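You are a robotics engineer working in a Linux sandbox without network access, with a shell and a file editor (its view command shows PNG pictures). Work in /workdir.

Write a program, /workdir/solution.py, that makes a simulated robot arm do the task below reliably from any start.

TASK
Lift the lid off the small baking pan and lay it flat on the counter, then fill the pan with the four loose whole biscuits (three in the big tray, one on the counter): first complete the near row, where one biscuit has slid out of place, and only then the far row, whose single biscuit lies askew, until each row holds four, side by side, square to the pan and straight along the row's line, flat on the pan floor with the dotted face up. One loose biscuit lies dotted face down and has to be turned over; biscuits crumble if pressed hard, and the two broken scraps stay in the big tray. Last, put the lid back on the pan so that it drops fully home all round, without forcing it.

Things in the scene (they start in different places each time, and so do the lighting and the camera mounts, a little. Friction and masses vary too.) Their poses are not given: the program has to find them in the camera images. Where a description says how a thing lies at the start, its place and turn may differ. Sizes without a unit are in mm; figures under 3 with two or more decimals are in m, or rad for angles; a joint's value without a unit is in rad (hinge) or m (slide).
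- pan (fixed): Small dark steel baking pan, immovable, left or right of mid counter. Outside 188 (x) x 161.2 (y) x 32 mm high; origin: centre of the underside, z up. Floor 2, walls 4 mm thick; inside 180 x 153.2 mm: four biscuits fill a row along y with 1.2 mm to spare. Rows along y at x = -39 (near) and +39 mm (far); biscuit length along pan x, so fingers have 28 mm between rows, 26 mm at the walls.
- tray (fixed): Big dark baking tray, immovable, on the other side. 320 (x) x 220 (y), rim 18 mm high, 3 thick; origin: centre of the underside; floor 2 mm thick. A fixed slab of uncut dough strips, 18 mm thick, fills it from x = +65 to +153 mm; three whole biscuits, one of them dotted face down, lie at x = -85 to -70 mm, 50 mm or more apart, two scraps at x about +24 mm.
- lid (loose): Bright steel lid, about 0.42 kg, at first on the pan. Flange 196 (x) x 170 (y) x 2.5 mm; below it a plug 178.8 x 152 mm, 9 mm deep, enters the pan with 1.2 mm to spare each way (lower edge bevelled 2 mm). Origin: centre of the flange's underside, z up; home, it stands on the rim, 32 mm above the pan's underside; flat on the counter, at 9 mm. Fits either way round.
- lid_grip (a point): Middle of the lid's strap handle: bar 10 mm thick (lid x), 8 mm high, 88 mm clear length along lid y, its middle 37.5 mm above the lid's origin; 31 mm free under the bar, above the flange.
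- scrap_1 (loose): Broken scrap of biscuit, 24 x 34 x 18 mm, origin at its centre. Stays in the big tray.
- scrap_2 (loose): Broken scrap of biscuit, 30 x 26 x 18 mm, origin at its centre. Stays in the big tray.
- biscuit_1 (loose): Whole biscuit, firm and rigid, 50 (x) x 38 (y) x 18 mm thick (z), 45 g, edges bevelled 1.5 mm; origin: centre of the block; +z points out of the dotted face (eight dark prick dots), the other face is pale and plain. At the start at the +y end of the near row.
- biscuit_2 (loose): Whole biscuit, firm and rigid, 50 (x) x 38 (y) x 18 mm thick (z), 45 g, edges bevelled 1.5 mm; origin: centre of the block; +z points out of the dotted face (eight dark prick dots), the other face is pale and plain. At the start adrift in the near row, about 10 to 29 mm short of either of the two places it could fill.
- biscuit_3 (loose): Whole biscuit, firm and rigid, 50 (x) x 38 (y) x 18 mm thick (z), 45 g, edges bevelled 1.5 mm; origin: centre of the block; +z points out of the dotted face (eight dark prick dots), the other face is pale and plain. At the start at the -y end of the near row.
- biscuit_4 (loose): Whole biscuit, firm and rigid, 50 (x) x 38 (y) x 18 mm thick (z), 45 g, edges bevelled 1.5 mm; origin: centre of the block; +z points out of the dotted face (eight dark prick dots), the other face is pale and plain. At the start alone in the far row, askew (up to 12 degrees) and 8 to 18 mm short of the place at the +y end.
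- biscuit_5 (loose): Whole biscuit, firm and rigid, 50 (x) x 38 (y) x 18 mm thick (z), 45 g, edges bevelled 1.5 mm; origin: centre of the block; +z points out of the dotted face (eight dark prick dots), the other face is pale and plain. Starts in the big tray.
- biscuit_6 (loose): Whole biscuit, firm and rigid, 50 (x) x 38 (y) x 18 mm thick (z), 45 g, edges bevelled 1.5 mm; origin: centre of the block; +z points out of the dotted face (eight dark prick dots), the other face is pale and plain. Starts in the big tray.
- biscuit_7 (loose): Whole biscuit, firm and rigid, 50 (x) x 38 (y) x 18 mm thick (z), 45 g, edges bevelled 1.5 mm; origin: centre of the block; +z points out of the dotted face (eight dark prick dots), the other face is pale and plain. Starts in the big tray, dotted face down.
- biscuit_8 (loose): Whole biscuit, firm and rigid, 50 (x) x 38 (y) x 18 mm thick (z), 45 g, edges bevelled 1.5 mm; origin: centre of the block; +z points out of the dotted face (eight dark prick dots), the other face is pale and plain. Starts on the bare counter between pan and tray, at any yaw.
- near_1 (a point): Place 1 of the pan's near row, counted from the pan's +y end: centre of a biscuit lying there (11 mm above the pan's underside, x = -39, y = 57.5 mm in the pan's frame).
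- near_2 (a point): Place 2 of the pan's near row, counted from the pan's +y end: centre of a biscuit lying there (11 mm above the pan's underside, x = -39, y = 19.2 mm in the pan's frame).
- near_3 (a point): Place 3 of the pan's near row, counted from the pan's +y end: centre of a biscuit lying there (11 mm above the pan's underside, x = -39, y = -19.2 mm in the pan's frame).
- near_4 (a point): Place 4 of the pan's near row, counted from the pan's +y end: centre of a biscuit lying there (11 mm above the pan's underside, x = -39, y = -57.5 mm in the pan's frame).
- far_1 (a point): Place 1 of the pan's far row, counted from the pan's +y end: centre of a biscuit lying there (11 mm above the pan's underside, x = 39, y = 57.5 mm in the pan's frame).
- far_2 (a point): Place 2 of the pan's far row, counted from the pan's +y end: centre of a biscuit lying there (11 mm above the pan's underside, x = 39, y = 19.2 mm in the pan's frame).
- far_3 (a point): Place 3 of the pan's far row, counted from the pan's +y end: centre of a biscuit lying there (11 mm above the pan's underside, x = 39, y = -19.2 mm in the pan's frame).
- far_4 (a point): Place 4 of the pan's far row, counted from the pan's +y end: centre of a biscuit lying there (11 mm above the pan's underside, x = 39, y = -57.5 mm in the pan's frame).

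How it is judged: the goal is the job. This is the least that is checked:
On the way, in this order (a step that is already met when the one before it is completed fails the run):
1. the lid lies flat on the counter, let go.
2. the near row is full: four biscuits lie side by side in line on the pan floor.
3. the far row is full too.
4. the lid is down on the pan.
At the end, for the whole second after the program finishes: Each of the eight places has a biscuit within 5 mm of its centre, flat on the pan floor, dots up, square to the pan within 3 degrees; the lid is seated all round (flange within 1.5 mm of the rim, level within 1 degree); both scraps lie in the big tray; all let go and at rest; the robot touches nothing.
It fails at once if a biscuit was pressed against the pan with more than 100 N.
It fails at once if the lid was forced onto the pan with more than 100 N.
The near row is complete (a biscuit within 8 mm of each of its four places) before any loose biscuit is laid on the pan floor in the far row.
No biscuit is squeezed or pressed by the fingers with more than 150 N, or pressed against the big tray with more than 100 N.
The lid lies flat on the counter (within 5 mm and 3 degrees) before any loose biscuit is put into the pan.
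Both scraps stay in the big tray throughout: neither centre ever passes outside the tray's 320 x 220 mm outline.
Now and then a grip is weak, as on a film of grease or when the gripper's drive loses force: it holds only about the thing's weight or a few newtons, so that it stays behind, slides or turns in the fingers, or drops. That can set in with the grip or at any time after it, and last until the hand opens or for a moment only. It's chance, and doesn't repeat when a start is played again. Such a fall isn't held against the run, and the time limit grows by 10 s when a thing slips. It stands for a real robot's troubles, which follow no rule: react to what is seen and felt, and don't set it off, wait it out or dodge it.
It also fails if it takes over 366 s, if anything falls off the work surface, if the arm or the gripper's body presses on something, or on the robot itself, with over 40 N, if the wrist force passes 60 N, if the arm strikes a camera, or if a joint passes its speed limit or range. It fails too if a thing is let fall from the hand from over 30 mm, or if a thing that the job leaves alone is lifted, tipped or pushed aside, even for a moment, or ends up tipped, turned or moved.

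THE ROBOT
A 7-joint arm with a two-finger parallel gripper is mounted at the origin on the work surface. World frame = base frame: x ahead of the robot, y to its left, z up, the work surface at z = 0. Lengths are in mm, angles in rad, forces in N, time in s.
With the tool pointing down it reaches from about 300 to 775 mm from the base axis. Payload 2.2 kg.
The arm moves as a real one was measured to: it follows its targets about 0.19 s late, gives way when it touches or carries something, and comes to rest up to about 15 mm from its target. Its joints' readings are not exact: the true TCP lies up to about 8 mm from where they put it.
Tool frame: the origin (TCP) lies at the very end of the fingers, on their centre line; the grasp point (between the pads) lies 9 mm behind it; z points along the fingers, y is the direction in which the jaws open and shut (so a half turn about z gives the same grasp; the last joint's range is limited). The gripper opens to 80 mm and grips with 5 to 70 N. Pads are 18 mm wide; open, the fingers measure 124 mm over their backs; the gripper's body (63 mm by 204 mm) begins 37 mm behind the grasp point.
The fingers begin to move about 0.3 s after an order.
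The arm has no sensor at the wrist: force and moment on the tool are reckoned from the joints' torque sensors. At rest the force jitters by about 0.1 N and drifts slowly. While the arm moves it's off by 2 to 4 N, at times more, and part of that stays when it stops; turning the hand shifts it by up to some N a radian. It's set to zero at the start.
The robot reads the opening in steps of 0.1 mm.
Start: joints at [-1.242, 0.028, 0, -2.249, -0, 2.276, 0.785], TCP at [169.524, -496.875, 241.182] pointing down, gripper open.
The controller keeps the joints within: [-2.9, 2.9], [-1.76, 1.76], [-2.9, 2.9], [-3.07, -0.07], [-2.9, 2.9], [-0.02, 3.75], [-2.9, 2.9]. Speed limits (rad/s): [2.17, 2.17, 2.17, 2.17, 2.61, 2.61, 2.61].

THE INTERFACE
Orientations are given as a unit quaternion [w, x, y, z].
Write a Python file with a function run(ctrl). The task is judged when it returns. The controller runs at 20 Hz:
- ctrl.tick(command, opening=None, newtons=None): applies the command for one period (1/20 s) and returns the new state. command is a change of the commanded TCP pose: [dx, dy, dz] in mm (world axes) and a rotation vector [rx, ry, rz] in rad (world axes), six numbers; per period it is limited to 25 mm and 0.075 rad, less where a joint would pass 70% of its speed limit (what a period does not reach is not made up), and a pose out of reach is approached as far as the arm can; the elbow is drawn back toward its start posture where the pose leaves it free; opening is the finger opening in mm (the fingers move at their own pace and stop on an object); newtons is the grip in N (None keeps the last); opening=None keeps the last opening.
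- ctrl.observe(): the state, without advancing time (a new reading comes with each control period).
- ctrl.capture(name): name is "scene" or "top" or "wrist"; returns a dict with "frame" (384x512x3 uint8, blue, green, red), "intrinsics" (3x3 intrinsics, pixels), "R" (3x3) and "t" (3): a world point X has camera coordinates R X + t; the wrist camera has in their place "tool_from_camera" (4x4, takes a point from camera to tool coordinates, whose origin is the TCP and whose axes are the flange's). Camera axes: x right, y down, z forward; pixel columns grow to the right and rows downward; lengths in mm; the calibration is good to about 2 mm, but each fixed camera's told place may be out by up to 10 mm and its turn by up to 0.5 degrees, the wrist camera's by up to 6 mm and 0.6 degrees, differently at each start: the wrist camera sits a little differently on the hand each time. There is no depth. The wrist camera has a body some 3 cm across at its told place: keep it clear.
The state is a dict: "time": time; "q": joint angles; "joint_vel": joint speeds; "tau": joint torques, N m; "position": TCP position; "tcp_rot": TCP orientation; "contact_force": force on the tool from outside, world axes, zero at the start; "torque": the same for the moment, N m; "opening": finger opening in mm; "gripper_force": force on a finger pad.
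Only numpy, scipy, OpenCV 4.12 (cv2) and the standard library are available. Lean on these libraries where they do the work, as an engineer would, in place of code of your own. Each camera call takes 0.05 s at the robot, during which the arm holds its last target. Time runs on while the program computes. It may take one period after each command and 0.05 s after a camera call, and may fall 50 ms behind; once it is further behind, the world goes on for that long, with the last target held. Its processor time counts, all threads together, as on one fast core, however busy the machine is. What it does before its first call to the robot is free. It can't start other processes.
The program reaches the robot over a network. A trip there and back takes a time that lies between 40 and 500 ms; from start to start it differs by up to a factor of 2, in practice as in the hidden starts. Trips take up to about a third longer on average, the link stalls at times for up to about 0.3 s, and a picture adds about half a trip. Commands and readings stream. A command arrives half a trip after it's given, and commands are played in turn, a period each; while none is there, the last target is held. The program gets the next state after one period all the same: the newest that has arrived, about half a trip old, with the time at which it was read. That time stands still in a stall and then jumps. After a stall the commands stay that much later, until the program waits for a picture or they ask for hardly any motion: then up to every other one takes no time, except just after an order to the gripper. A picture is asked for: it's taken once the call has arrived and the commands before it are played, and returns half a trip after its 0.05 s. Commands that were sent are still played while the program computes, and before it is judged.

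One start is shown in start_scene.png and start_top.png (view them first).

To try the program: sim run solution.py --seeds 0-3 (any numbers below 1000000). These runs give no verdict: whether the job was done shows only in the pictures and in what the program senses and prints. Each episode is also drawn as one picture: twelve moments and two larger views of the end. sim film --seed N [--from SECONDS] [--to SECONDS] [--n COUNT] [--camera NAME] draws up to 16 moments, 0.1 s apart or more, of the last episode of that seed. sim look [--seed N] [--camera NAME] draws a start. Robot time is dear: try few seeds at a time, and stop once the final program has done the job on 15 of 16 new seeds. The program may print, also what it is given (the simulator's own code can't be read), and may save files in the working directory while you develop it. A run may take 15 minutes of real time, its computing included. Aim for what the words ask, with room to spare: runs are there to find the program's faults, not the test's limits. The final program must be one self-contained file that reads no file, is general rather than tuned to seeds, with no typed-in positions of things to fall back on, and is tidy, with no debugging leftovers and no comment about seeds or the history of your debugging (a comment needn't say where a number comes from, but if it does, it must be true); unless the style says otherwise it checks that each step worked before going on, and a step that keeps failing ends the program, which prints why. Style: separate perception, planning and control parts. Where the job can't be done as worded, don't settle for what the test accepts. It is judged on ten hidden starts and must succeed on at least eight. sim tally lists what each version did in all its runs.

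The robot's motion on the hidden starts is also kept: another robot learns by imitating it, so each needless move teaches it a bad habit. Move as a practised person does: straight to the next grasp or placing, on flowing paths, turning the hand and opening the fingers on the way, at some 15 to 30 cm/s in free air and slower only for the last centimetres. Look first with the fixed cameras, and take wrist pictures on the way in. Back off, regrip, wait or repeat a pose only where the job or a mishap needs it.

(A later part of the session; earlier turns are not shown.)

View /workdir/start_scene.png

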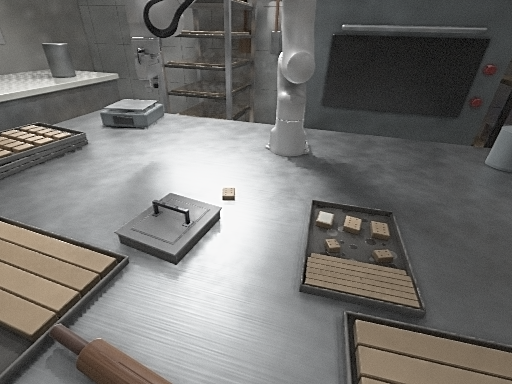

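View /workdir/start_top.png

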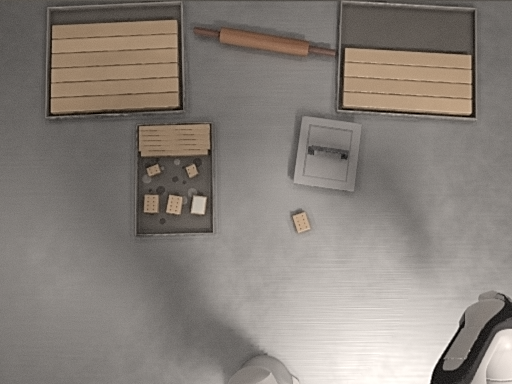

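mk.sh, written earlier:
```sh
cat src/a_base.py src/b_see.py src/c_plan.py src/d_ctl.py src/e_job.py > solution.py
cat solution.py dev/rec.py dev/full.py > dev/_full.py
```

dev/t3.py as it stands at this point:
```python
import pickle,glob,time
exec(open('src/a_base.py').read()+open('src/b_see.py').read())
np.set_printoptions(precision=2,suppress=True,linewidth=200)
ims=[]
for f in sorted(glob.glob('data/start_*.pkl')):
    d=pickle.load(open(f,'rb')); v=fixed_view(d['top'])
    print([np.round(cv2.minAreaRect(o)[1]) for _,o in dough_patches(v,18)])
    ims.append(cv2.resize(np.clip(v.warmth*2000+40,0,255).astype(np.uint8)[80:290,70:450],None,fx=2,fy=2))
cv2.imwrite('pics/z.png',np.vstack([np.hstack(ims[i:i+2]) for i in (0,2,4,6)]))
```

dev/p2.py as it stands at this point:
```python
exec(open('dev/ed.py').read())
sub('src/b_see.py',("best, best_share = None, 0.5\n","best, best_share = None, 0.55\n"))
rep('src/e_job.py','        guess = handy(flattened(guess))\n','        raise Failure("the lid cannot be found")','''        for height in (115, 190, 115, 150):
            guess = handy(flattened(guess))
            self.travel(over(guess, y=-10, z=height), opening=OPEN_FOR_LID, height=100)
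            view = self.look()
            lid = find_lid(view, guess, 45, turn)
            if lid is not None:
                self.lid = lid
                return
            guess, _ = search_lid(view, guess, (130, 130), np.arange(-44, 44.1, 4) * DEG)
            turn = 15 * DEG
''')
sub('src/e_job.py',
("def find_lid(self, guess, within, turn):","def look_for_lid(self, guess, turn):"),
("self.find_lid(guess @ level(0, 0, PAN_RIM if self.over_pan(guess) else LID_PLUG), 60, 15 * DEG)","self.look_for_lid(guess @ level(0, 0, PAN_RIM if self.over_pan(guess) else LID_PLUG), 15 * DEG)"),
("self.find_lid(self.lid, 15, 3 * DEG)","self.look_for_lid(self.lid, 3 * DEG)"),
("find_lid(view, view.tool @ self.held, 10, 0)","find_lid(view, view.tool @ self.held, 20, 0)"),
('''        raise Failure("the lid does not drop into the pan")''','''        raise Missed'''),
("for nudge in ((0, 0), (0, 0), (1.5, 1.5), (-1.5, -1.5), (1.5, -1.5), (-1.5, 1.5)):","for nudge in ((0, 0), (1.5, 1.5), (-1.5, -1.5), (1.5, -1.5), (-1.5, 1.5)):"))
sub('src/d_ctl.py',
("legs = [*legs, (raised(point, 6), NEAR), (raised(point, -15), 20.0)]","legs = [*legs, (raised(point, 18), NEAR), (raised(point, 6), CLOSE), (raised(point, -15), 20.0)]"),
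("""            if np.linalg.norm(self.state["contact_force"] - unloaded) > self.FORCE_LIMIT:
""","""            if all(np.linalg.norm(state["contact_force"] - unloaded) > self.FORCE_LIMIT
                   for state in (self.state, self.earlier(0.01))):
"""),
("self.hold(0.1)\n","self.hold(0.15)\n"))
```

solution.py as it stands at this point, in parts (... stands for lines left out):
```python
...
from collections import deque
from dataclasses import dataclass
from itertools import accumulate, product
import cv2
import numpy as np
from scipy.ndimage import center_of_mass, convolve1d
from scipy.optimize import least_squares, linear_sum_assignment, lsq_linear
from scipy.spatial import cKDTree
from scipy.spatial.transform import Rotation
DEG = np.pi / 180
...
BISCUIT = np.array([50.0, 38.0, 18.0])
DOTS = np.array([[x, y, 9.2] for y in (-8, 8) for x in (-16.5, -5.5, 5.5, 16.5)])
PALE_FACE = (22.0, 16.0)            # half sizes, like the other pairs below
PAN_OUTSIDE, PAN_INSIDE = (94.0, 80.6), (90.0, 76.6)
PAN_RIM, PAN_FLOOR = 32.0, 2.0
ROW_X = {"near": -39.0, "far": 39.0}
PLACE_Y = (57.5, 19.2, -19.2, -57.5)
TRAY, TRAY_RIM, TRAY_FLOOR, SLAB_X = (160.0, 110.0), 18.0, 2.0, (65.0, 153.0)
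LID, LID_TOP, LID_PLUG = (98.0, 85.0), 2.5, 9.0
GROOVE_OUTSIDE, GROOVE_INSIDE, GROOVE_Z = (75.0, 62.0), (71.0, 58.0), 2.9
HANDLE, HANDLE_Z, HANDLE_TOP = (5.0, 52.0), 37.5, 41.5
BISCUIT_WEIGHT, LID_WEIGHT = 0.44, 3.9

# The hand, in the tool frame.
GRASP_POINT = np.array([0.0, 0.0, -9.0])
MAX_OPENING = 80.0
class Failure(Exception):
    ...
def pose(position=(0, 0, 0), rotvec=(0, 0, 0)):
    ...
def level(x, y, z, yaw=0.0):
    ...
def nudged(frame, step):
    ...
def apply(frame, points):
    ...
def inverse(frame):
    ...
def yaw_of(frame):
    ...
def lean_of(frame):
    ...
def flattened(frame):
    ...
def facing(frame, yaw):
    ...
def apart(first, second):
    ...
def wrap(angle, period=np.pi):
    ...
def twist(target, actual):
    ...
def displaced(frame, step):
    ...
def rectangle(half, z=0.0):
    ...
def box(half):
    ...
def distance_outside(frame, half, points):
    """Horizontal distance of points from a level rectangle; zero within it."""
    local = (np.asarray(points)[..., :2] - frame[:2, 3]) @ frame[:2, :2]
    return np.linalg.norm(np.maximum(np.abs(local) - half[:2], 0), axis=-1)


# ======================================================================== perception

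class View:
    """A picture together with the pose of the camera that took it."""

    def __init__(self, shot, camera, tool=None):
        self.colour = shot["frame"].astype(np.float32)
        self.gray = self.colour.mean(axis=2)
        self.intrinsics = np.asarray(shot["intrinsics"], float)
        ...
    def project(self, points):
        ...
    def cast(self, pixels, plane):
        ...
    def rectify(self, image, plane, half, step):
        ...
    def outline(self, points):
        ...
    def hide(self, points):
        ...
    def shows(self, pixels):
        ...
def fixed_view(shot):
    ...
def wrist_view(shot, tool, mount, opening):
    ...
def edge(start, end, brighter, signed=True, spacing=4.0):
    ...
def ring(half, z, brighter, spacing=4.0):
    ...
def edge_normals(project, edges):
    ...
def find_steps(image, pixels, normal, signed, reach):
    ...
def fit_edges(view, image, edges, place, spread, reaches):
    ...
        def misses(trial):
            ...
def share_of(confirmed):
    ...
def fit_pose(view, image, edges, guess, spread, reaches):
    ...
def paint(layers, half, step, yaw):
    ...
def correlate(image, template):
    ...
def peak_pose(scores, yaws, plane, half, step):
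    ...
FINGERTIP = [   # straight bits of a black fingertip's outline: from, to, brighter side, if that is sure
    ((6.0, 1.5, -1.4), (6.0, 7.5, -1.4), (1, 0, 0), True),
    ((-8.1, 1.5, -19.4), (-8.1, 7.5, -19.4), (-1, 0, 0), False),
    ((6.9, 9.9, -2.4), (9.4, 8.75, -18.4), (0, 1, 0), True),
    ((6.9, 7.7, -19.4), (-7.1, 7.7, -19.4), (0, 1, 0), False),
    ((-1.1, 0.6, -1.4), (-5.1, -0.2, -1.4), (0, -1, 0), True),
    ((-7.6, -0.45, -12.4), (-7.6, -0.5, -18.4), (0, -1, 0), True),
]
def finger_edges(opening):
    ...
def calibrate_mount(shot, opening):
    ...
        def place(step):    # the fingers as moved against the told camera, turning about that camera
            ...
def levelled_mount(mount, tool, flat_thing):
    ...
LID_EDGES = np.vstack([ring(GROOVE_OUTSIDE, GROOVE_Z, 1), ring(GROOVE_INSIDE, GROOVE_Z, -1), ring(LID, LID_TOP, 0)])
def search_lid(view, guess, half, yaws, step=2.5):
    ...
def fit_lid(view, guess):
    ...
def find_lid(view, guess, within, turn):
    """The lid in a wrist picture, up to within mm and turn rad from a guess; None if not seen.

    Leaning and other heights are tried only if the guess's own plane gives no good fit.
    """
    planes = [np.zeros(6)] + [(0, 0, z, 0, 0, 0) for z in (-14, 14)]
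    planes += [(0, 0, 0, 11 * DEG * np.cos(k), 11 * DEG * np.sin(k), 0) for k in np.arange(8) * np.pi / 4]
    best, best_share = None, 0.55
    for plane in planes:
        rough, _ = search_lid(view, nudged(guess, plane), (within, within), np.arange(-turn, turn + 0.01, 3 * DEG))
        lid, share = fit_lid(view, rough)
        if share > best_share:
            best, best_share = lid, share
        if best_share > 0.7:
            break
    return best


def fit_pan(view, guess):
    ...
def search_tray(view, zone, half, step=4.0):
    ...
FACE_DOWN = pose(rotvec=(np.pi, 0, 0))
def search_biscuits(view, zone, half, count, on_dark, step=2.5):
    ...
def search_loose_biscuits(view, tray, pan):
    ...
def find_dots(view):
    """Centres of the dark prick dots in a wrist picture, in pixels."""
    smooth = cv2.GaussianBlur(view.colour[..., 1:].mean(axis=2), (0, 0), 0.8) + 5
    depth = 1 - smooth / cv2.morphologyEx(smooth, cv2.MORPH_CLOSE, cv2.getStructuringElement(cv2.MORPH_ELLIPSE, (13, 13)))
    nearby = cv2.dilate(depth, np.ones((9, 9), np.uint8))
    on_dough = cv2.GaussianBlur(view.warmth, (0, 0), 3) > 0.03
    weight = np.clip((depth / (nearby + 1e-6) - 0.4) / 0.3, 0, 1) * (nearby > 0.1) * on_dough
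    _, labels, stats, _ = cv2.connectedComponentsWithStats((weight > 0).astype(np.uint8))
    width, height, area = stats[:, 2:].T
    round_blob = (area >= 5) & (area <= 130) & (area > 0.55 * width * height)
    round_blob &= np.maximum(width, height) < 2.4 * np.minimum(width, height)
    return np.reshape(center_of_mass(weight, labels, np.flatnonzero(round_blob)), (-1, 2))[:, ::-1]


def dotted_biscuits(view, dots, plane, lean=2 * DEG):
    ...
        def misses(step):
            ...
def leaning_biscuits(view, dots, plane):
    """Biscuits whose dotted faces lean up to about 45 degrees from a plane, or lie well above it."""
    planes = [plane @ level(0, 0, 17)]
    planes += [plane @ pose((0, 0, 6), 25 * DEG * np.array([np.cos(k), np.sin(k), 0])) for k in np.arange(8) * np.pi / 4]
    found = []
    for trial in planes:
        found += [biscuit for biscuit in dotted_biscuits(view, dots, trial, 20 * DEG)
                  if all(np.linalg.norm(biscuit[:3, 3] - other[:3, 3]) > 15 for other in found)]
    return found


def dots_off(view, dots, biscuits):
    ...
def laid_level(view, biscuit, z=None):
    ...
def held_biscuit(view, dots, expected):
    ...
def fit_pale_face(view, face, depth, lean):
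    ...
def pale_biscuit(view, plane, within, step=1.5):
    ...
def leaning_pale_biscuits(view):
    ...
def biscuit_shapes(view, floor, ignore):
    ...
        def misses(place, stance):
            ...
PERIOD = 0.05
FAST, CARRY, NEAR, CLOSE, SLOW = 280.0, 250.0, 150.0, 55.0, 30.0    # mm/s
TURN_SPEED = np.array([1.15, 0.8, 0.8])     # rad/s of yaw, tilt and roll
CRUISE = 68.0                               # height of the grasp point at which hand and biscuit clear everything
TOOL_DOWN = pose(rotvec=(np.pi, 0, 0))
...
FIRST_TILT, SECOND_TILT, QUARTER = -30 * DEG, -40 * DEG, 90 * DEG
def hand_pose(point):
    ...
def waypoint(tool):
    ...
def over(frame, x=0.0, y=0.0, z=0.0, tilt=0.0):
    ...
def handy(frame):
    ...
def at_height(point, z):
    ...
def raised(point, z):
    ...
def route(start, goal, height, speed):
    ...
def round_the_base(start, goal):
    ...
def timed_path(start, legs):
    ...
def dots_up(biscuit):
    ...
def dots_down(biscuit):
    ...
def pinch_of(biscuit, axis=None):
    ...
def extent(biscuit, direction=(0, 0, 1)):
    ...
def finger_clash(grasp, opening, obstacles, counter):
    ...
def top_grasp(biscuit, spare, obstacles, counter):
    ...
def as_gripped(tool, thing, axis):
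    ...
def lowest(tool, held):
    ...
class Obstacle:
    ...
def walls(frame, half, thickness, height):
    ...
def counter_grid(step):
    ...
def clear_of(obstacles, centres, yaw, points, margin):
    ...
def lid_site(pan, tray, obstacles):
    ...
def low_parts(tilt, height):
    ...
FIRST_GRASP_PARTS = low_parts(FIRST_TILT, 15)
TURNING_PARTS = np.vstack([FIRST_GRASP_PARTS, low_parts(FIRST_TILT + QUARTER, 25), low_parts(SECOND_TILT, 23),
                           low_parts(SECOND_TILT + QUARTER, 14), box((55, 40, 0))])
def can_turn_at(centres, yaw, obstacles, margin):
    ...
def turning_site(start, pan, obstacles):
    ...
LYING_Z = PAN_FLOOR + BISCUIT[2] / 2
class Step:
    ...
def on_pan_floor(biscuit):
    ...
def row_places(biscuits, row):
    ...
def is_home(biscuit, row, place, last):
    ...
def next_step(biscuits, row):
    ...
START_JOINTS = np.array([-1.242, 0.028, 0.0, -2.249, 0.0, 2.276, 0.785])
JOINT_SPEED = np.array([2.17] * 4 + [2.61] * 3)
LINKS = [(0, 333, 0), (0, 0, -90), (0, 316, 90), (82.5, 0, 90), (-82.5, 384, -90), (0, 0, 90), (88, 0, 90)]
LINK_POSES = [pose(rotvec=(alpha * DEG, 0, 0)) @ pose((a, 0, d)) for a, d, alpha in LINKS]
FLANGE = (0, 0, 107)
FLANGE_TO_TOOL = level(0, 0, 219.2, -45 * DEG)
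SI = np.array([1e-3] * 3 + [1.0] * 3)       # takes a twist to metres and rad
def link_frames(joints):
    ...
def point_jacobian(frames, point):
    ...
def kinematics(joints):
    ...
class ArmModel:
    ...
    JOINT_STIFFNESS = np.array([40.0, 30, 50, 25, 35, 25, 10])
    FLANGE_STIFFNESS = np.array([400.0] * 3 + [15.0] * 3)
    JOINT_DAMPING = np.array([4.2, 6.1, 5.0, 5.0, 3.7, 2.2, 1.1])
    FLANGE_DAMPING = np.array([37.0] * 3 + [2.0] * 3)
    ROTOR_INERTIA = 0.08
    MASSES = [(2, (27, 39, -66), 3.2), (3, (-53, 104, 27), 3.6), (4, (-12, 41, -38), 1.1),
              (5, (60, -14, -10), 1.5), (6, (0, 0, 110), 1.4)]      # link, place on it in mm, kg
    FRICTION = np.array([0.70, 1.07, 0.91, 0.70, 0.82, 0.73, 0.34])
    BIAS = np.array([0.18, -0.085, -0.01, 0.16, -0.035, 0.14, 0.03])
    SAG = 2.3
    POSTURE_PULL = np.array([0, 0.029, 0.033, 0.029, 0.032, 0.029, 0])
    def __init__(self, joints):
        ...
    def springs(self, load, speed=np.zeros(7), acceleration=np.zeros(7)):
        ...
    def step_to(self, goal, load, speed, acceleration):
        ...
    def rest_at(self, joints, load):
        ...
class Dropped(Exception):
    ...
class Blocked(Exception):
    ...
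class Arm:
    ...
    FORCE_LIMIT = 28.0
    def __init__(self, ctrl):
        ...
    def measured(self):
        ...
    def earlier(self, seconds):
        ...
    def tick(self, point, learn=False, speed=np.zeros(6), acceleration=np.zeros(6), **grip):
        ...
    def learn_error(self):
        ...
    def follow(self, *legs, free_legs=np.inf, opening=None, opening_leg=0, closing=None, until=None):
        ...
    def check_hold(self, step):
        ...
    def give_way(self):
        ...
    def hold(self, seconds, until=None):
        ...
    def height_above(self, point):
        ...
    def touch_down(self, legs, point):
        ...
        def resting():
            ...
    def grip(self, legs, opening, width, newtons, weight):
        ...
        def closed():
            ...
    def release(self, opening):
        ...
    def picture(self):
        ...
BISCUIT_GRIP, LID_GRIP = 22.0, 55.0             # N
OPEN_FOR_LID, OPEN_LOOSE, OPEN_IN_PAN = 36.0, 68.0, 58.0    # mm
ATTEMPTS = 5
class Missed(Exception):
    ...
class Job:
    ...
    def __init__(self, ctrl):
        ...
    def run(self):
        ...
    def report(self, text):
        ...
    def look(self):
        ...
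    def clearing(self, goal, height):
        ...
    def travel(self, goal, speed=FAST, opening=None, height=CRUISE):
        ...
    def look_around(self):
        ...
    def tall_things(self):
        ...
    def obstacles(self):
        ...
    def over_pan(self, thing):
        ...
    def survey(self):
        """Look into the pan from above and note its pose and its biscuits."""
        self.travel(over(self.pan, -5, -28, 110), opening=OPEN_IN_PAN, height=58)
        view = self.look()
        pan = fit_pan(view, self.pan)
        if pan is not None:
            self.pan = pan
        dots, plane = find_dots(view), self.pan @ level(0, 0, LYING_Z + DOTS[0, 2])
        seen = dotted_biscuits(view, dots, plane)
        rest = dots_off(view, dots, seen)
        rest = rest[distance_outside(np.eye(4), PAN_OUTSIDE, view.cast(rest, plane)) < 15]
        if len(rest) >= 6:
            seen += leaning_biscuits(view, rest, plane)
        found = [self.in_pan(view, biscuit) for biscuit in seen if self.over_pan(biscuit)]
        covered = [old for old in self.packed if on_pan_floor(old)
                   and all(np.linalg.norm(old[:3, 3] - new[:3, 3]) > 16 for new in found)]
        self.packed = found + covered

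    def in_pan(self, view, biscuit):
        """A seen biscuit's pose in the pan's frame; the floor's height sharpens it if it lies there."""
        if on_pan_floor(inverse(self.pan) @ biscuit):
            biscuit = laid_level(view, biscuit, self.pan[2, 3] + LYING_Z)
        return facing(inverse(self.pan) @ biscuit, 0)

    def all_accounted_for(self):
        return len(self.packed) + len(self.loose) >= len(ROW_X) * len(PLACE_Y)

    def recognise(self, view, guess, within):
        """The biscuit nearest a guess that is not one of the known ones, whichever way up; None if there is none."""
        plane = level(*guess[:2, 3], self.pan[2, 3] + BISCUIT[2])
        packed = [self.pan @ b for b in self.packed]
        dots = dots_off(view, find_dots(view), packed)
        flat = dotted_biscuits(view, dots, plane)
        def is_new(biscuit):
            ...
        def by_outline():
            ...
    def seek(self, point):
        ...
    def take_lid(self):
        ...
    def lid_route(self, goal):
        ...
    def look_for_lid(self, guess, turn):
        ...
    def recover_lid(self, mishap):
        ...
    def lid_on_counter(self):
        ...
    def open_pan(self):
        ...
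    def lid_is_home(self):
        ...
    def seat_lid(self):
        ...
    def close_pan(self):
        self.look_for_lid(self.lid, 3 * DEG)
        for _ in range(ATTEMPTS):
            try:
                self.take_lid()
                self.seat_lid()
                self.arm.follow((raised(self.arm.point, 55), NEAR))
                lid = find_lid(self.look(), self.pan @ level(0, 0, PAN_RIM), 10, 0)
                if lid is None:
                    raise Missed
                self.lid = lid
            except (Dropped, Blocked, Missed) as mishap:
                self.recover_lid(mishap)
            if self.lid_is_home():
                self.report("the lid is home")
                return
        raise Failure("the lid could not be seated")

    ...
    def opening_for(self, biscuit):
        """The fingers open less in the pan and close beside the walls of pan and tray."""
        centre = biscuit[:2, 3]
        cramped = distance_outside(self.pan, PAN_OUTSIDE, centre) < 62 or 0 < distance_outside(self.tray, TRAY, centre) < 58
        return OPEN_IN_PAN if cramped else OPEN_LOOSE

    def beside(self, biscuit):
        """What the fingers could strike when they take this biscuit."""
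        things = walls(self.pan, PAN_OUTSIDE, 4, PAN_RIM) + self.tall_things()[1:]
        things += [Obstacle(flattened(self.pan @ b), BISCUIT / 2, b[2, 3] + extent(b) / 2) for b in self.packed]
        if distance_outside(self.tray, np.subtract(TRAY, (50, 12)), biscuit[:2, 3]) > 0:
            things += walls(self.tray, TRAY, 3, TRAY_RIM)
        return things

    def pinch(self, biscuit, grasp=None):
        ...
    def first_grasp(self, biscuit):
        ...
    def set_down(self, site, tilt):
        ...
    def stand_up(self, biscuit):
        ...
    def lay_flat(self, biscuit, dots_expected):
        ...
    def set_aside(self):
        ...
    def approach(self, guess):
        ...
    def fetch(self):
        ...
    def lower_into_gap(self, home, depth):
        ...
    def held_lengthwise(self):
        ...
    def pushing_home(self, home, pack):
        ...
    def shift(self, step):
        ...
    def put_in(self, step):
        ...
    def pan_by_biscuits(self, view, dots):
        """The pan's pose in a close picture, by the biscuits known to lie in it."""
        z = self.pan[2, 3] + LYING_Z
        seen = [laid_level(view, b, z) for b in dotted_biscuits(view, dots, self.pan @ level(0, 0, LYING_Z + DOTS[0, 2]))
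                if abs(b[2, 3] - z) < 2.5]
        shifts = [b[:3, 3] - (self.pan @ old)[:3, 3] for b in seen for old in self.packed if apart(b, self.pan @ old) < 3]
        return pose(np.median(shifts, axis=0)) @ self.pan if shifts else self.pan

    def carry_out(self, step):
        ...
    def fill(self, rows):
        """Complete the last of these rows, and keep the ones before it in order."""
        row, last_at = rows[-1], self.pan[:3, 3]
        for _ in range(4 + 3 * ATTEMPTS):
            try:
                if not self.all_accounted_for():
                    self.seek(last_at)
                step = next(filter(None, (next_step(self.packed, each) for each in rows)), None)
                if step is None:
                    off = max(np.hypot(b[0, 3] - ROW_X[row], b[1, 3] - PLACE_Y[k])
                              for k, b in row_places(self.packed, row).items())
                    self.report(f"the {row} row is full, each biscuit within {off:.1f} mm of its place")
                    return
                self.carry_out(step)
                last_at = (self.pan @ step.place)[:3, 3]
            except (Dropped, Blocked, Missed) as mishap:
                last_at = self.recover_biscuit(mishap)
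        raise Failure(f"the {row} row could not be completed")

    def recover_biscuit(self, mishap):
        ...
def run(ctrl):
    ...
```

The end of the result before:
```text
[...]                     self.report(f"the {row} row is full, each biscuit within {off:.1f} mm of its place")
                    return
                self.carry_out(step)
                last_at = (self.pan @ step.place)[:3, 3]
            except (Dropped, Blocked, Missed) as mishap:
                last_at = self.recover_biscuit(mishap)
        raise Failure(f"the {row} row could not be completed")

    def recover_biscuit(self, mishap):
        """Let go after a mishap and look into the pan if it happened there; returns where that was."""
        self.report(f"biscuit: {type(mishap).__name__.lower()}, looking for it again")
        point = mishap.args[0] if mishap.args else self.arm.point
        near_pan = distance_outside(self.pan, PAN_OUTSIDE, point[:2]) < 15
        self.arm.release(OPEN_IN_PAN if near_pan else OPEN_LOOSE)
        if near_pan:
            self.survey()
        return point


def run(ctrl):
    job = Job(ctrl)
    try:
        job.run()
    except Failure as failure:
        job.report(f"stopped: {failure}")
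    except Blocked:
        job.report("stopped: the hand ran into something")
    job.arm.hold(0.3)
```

```bash
cd /workdir && python3 - <<'E'
exec(open('dev/ed.py').read())
sub('src/b_see.py',
("    depth = 1 - smooth / cv2.morphologyEx(smooth, cv2.MORPH_CLOSE, cv2.getStructuringElement(cv2.MORPH_ELLIPSE, (13, 13)))\n",
"    disc = cv2.getStructuringElement(cv2.MORPH_ELLIPSE, (13, 13))\n    depth = 1 - smooth / cv2.morphologyEx(smooth, cv2.MORPH_CLOSE, disc)\n"),
("""    planes = [plane @ level(0, 0, 17)]
    planes += [plane @ pose((0, 0, 6), 25 * DEG * np.array([np.cos(k), np.sin(k), 0])) for k in np.arange(8) * np.pi / 4]
""","""    planes = [plane @ level(0, 0, 17)] + [plane @ pose((0, 0, 6), 25 * DEG * axis) for axis in LEAN_AXES]
"""),
("""    planes = [np.zeros(6)] + [(0, 0, z, 0, 0, 0) for z in (-14, 14)]
    planes += [(0, 0, 0, 11 * DEG * np.cos(k), 11 * DEG * np.sin(k), 0) for k in np.arange(8) * np.pi / 4]
""","""    planes = [level(0, 0, z) for z in (0, -14, 14)] + [pose(rotvec=11 * DEG * axis) for axis in LEAN_AXES]
"""),
("search_lid(view, nudged(guess, plane),","search_lid(view, guess @ plane,"),
("class View:","LEAN_AXES = [np.array([np.cos(angle), np.sin(angle), 0]) for angle in np.arange(8) * np.pi / 4]\n\n\nclass View:"))
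sub('src/e_job.py',
("""        centre = biscuit[:2, 3]
        cramped = distance_outside(self.pan, PAN_OUTSIDE, centre) < 62 or 0 < distance_outside(self.tray, TRAY, centre) < 58
        return OPEN_IN_PAN if cramped else OPEN_LOOSE
""","""        from_pan = distance_outside(self.pan, PAN_OUTSIDE, biscuit[:2, 3])
        from_tray = distance_outside(self.tray, TRAY, biscuit[:2, 3])
        return OPEN_IN_PAN if from_pan < 62 or 0 < from_tray < 58 else OPEN_LOOSE
"""),
("""        seen = [laid_level(view, b, z) for b in dotted_biscuits(view, dots, self.pan @ level(0, 0, LYING_Z + DOTS[0, 2]))
                if abs(b[2, 3] - z) < 2.5]
        shifts = [b[:3, 3] - (self.pan @ old)[:3, 3] for b in seen for old in self.packed if apart(b, self.pan @ old) < 3]
""","""        seen = dotted_biscuits(view, dots, self.pan @ level(0, 0, LYING_Z + DOTS[0, 2]))
        seen = [laid_level(view, biscuit, z) for biscuit in seen if abs(biscuit[2, 3] - z) < 2.5]
        known = [self.pan @ biscuit for biscuit in self.packed]
        shifts = [(new - old)[:3, 3] for new in seen for old in known if apart(new, old) < 3]
"""),
("        things = walls(self.pan, PAN_OUTSIDE, 4, PAN_RIM) + self.tall_things()[1:]\n","        _, handle = self.tall_things()\n        things = [handle, *walls(self.pan, PAN_OUTSIDE, 4, PAN_RIM)]\n"),
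("        self.packed = found + covered\n","        self.packed = found + covered[:max(0, BISCUIT_COUNT - len(found) - len(self.loose))]\n"),
("""    def all_accounted_for(self):
        return len(self.packed) + len(self.loose) >= len(ROW_X) * len(PLACE_Y)

""",""),
("if not self.all_accounted_for():","if len(self.packed) + len(self.loose) < BISCUIT_COUNT:"),
('''                self.report("the lid is home")''','''                height, lean = self.lid[2, 3] - self.pan[2, 3] - PAN_RIM, lean_of(self.lid) / DEG
                self.report(f"the lid is home, seen {height:+.1f} mm from the rim and {lean:.1f} degrees from level")'''))
sub('src/a_base.py',("TRAY, TRAY_RIM,","BISCUIT_COUNT = len(ROW_X) * len(PLACE_Y)\nTRAY, TRAY_RIM,"))
E
sh dev/mk.sh; awk 'length>120' solution.py; grep -n -i "seed\|debug\|todo\|open(" solution.py; md5sum solution.py; sim run solution.py --seeds 200-203 2>&1| cut -c1-200
```

```text
a99cd0ea52f63d1138c4036f1d335ea7  solution.py
seed 200: ran (101.69 s, 0.68 s of it while the program computed)
  peaks (forces smoothed over 0.04 s; joint_speed as a share of its limit): {'wrist_N': 10.45, 'joint_speed': 0.62}
  printed:
       9.4 s  the lid lies on the counter
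      27.6 s  the near row is full, each biscuit within 0.4 mm of its place
      89.8 s  the far row is full, each biscuit within 1.0 mm of its place
      99.9 s  the lid is home, seen -0.0 mm from the rim and 0.2 degrees from level
seed 201: ran (97.59 s, 0.57 s of it while the program computed)
  peaks (forces smoothed over 0.04 s; joint_speed as a share of its limit): {'wrist_N': 9.73, 'joint_speed': 0.62}
  printed:
       9.6 s  the lid lies on the counter
      27.9 s  the near row is full, each biscuit within 0.6 mm of its place
      85.8 s  the far row is full, each biscuit within 0.9 mm of its place
      95.8 s  the lid is home, seen -0.2 mm from the rim and 0.1 degrees from level
seed 202: ran (108.58 s, 0.79 s of it while the program computed)
  peaks (forces smoothed over 0.04 s; joint_speed as a share of its limit): {'wrist_N': 6.59, 'joint_speed': 0.65}
  printed:
       9.7 s  the lid lies on the counter
      27.6 s  the near row is full, each biscuit within 0.7 mm of its place
      79.3 s  biscuit: dropped, looking for it again
      92.0 s  the far row is full, each biscuit within 1.2 mm of its place
      97.0 s  lid: dropped, looking for it again
     106.8 s  the lid is home, seen -0.0 mm from the rim and 0.1 degrees from level
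seed 203: ran (100.87 s, 0.56 s of it while the program computed)
  peaks (forces smoothed over 0.04 s; joint_speed as a share of its limit): {'wrist_N': 9.99, 'joint_speed': 0.63}
  printed:
       9.4 s  the lid lies on the counter
      31.3 s  the near row is full, each biscuit within 0.6 mm of its place
      89.2 s  the far row is full, each biscuit within 0.5 mm of its place
      99.1 s  the lid is home, seen -0.1 mm from the rim and 0.0 degrees from level
seed 200 drawn, picture: /workdir/pics/film_85_200.png
seed 201 drawn, picture: /workdir/pics/film_85_201.png
seed 202 drawn, picture: /workdir/pics/film_85_202.png
seed 203 drawn, picture: /workdir/pics/film_85_203.png
4 run
```

View /workdir/pics/film_85_202.png

```bash
cd /workdir && sim run solution.py --seeds 204-207 2>&1| cut -c1-200
```

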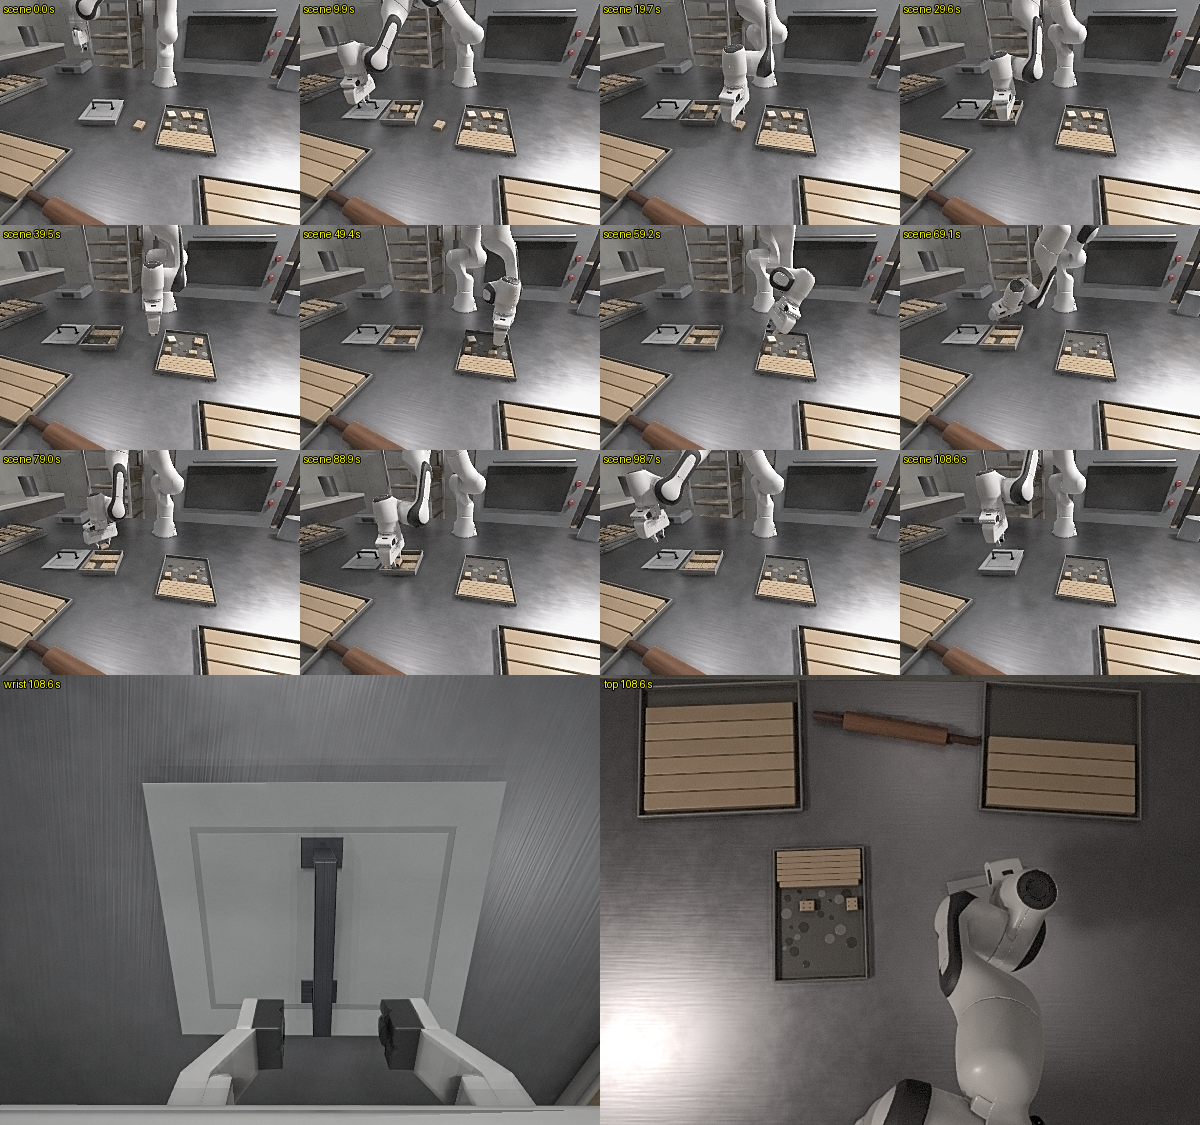

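```text
seed 204: ran (105.07 s, 0.67 s of it while the program computed)
  peaks (forces smoothed over 0.04 s; joint_speed as a share of its limit): {'wrist_N': 15.63, 'joint_speed': 0.64}
  printed:
       9.8 s  the lid lies on the counter
      29.0 s  the near row is full, each biscuit within 0.9 mm of its place
      92.7 s  the far row is full, each biscuit within 1.1 mm of its place
     103.2 s  the lid is home, seen +0.1 mm from the rim and 0.2 degrees from level
seed 205: ran (108.67 s, 0.71 s of it while the program computed)
  peaks (forces smoothed over 0.04 s; joint_speed as a share of its limit): {'wrist_N': 9.55, 'joint_speed': 0.65}
  printed:
      10.0 s  the lid lies on the counter
      35.1 s  the near row is full, each biscuit within 0.5 mm of its place
      96.5 s  the far row is full, each biscuit within 0.5 mm of its place
     106.8 s  the lid is home, seen +0.0 mm from the rim and 0.2 degrees from level
seed 206: ran (103.21 s, 0.62 s of it while the program computed)
  peaks (forces smoothed over 0.04 s; joint_speed as a share of its limit): {'wrist_N': 8.86, 'joint_speed': 0.61}
  printed:
      10.3 s  the lid lies on the counter
      29.2 s  the near row is full, each biscuit within 0.7 mm of its place
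      90.5 s  the far row is full, each biscuit within 1.0 mm of its place
     101.4 s  the lid is home, seen -0.1 mm from the rim and 0.2 degrees from level
seed 207: ran (107.97 s, 0.55 s of it while the program computed)
  peaks (forces smoothed over 0.04 s; joint_speed as a share of its limit): {'wrist_N': 11.92, 'joint_speed': 0.58}
  printed:
      10.0 s  the lid lies on the counter
      30.5 s  the near row is full, each biscuit within 0.7 mm of its place
      95.2 s  the far row is full, each biscuit within 0.7 mm of its place
     106.1 s  the lid is home, seen -0.1 mm from the rim and 0.2 degrees from level
seed 204 drawn, picture: /workdir/pics/film_89_204.png
seed 205 drawn, picture: /workdir/pics/film_89_205.png
seed 206 drawn, picture: /workdir/pics/film_89_206.png
seed 207 drawn, picture: /workdir/pics/film_89_207.png
4 run
```

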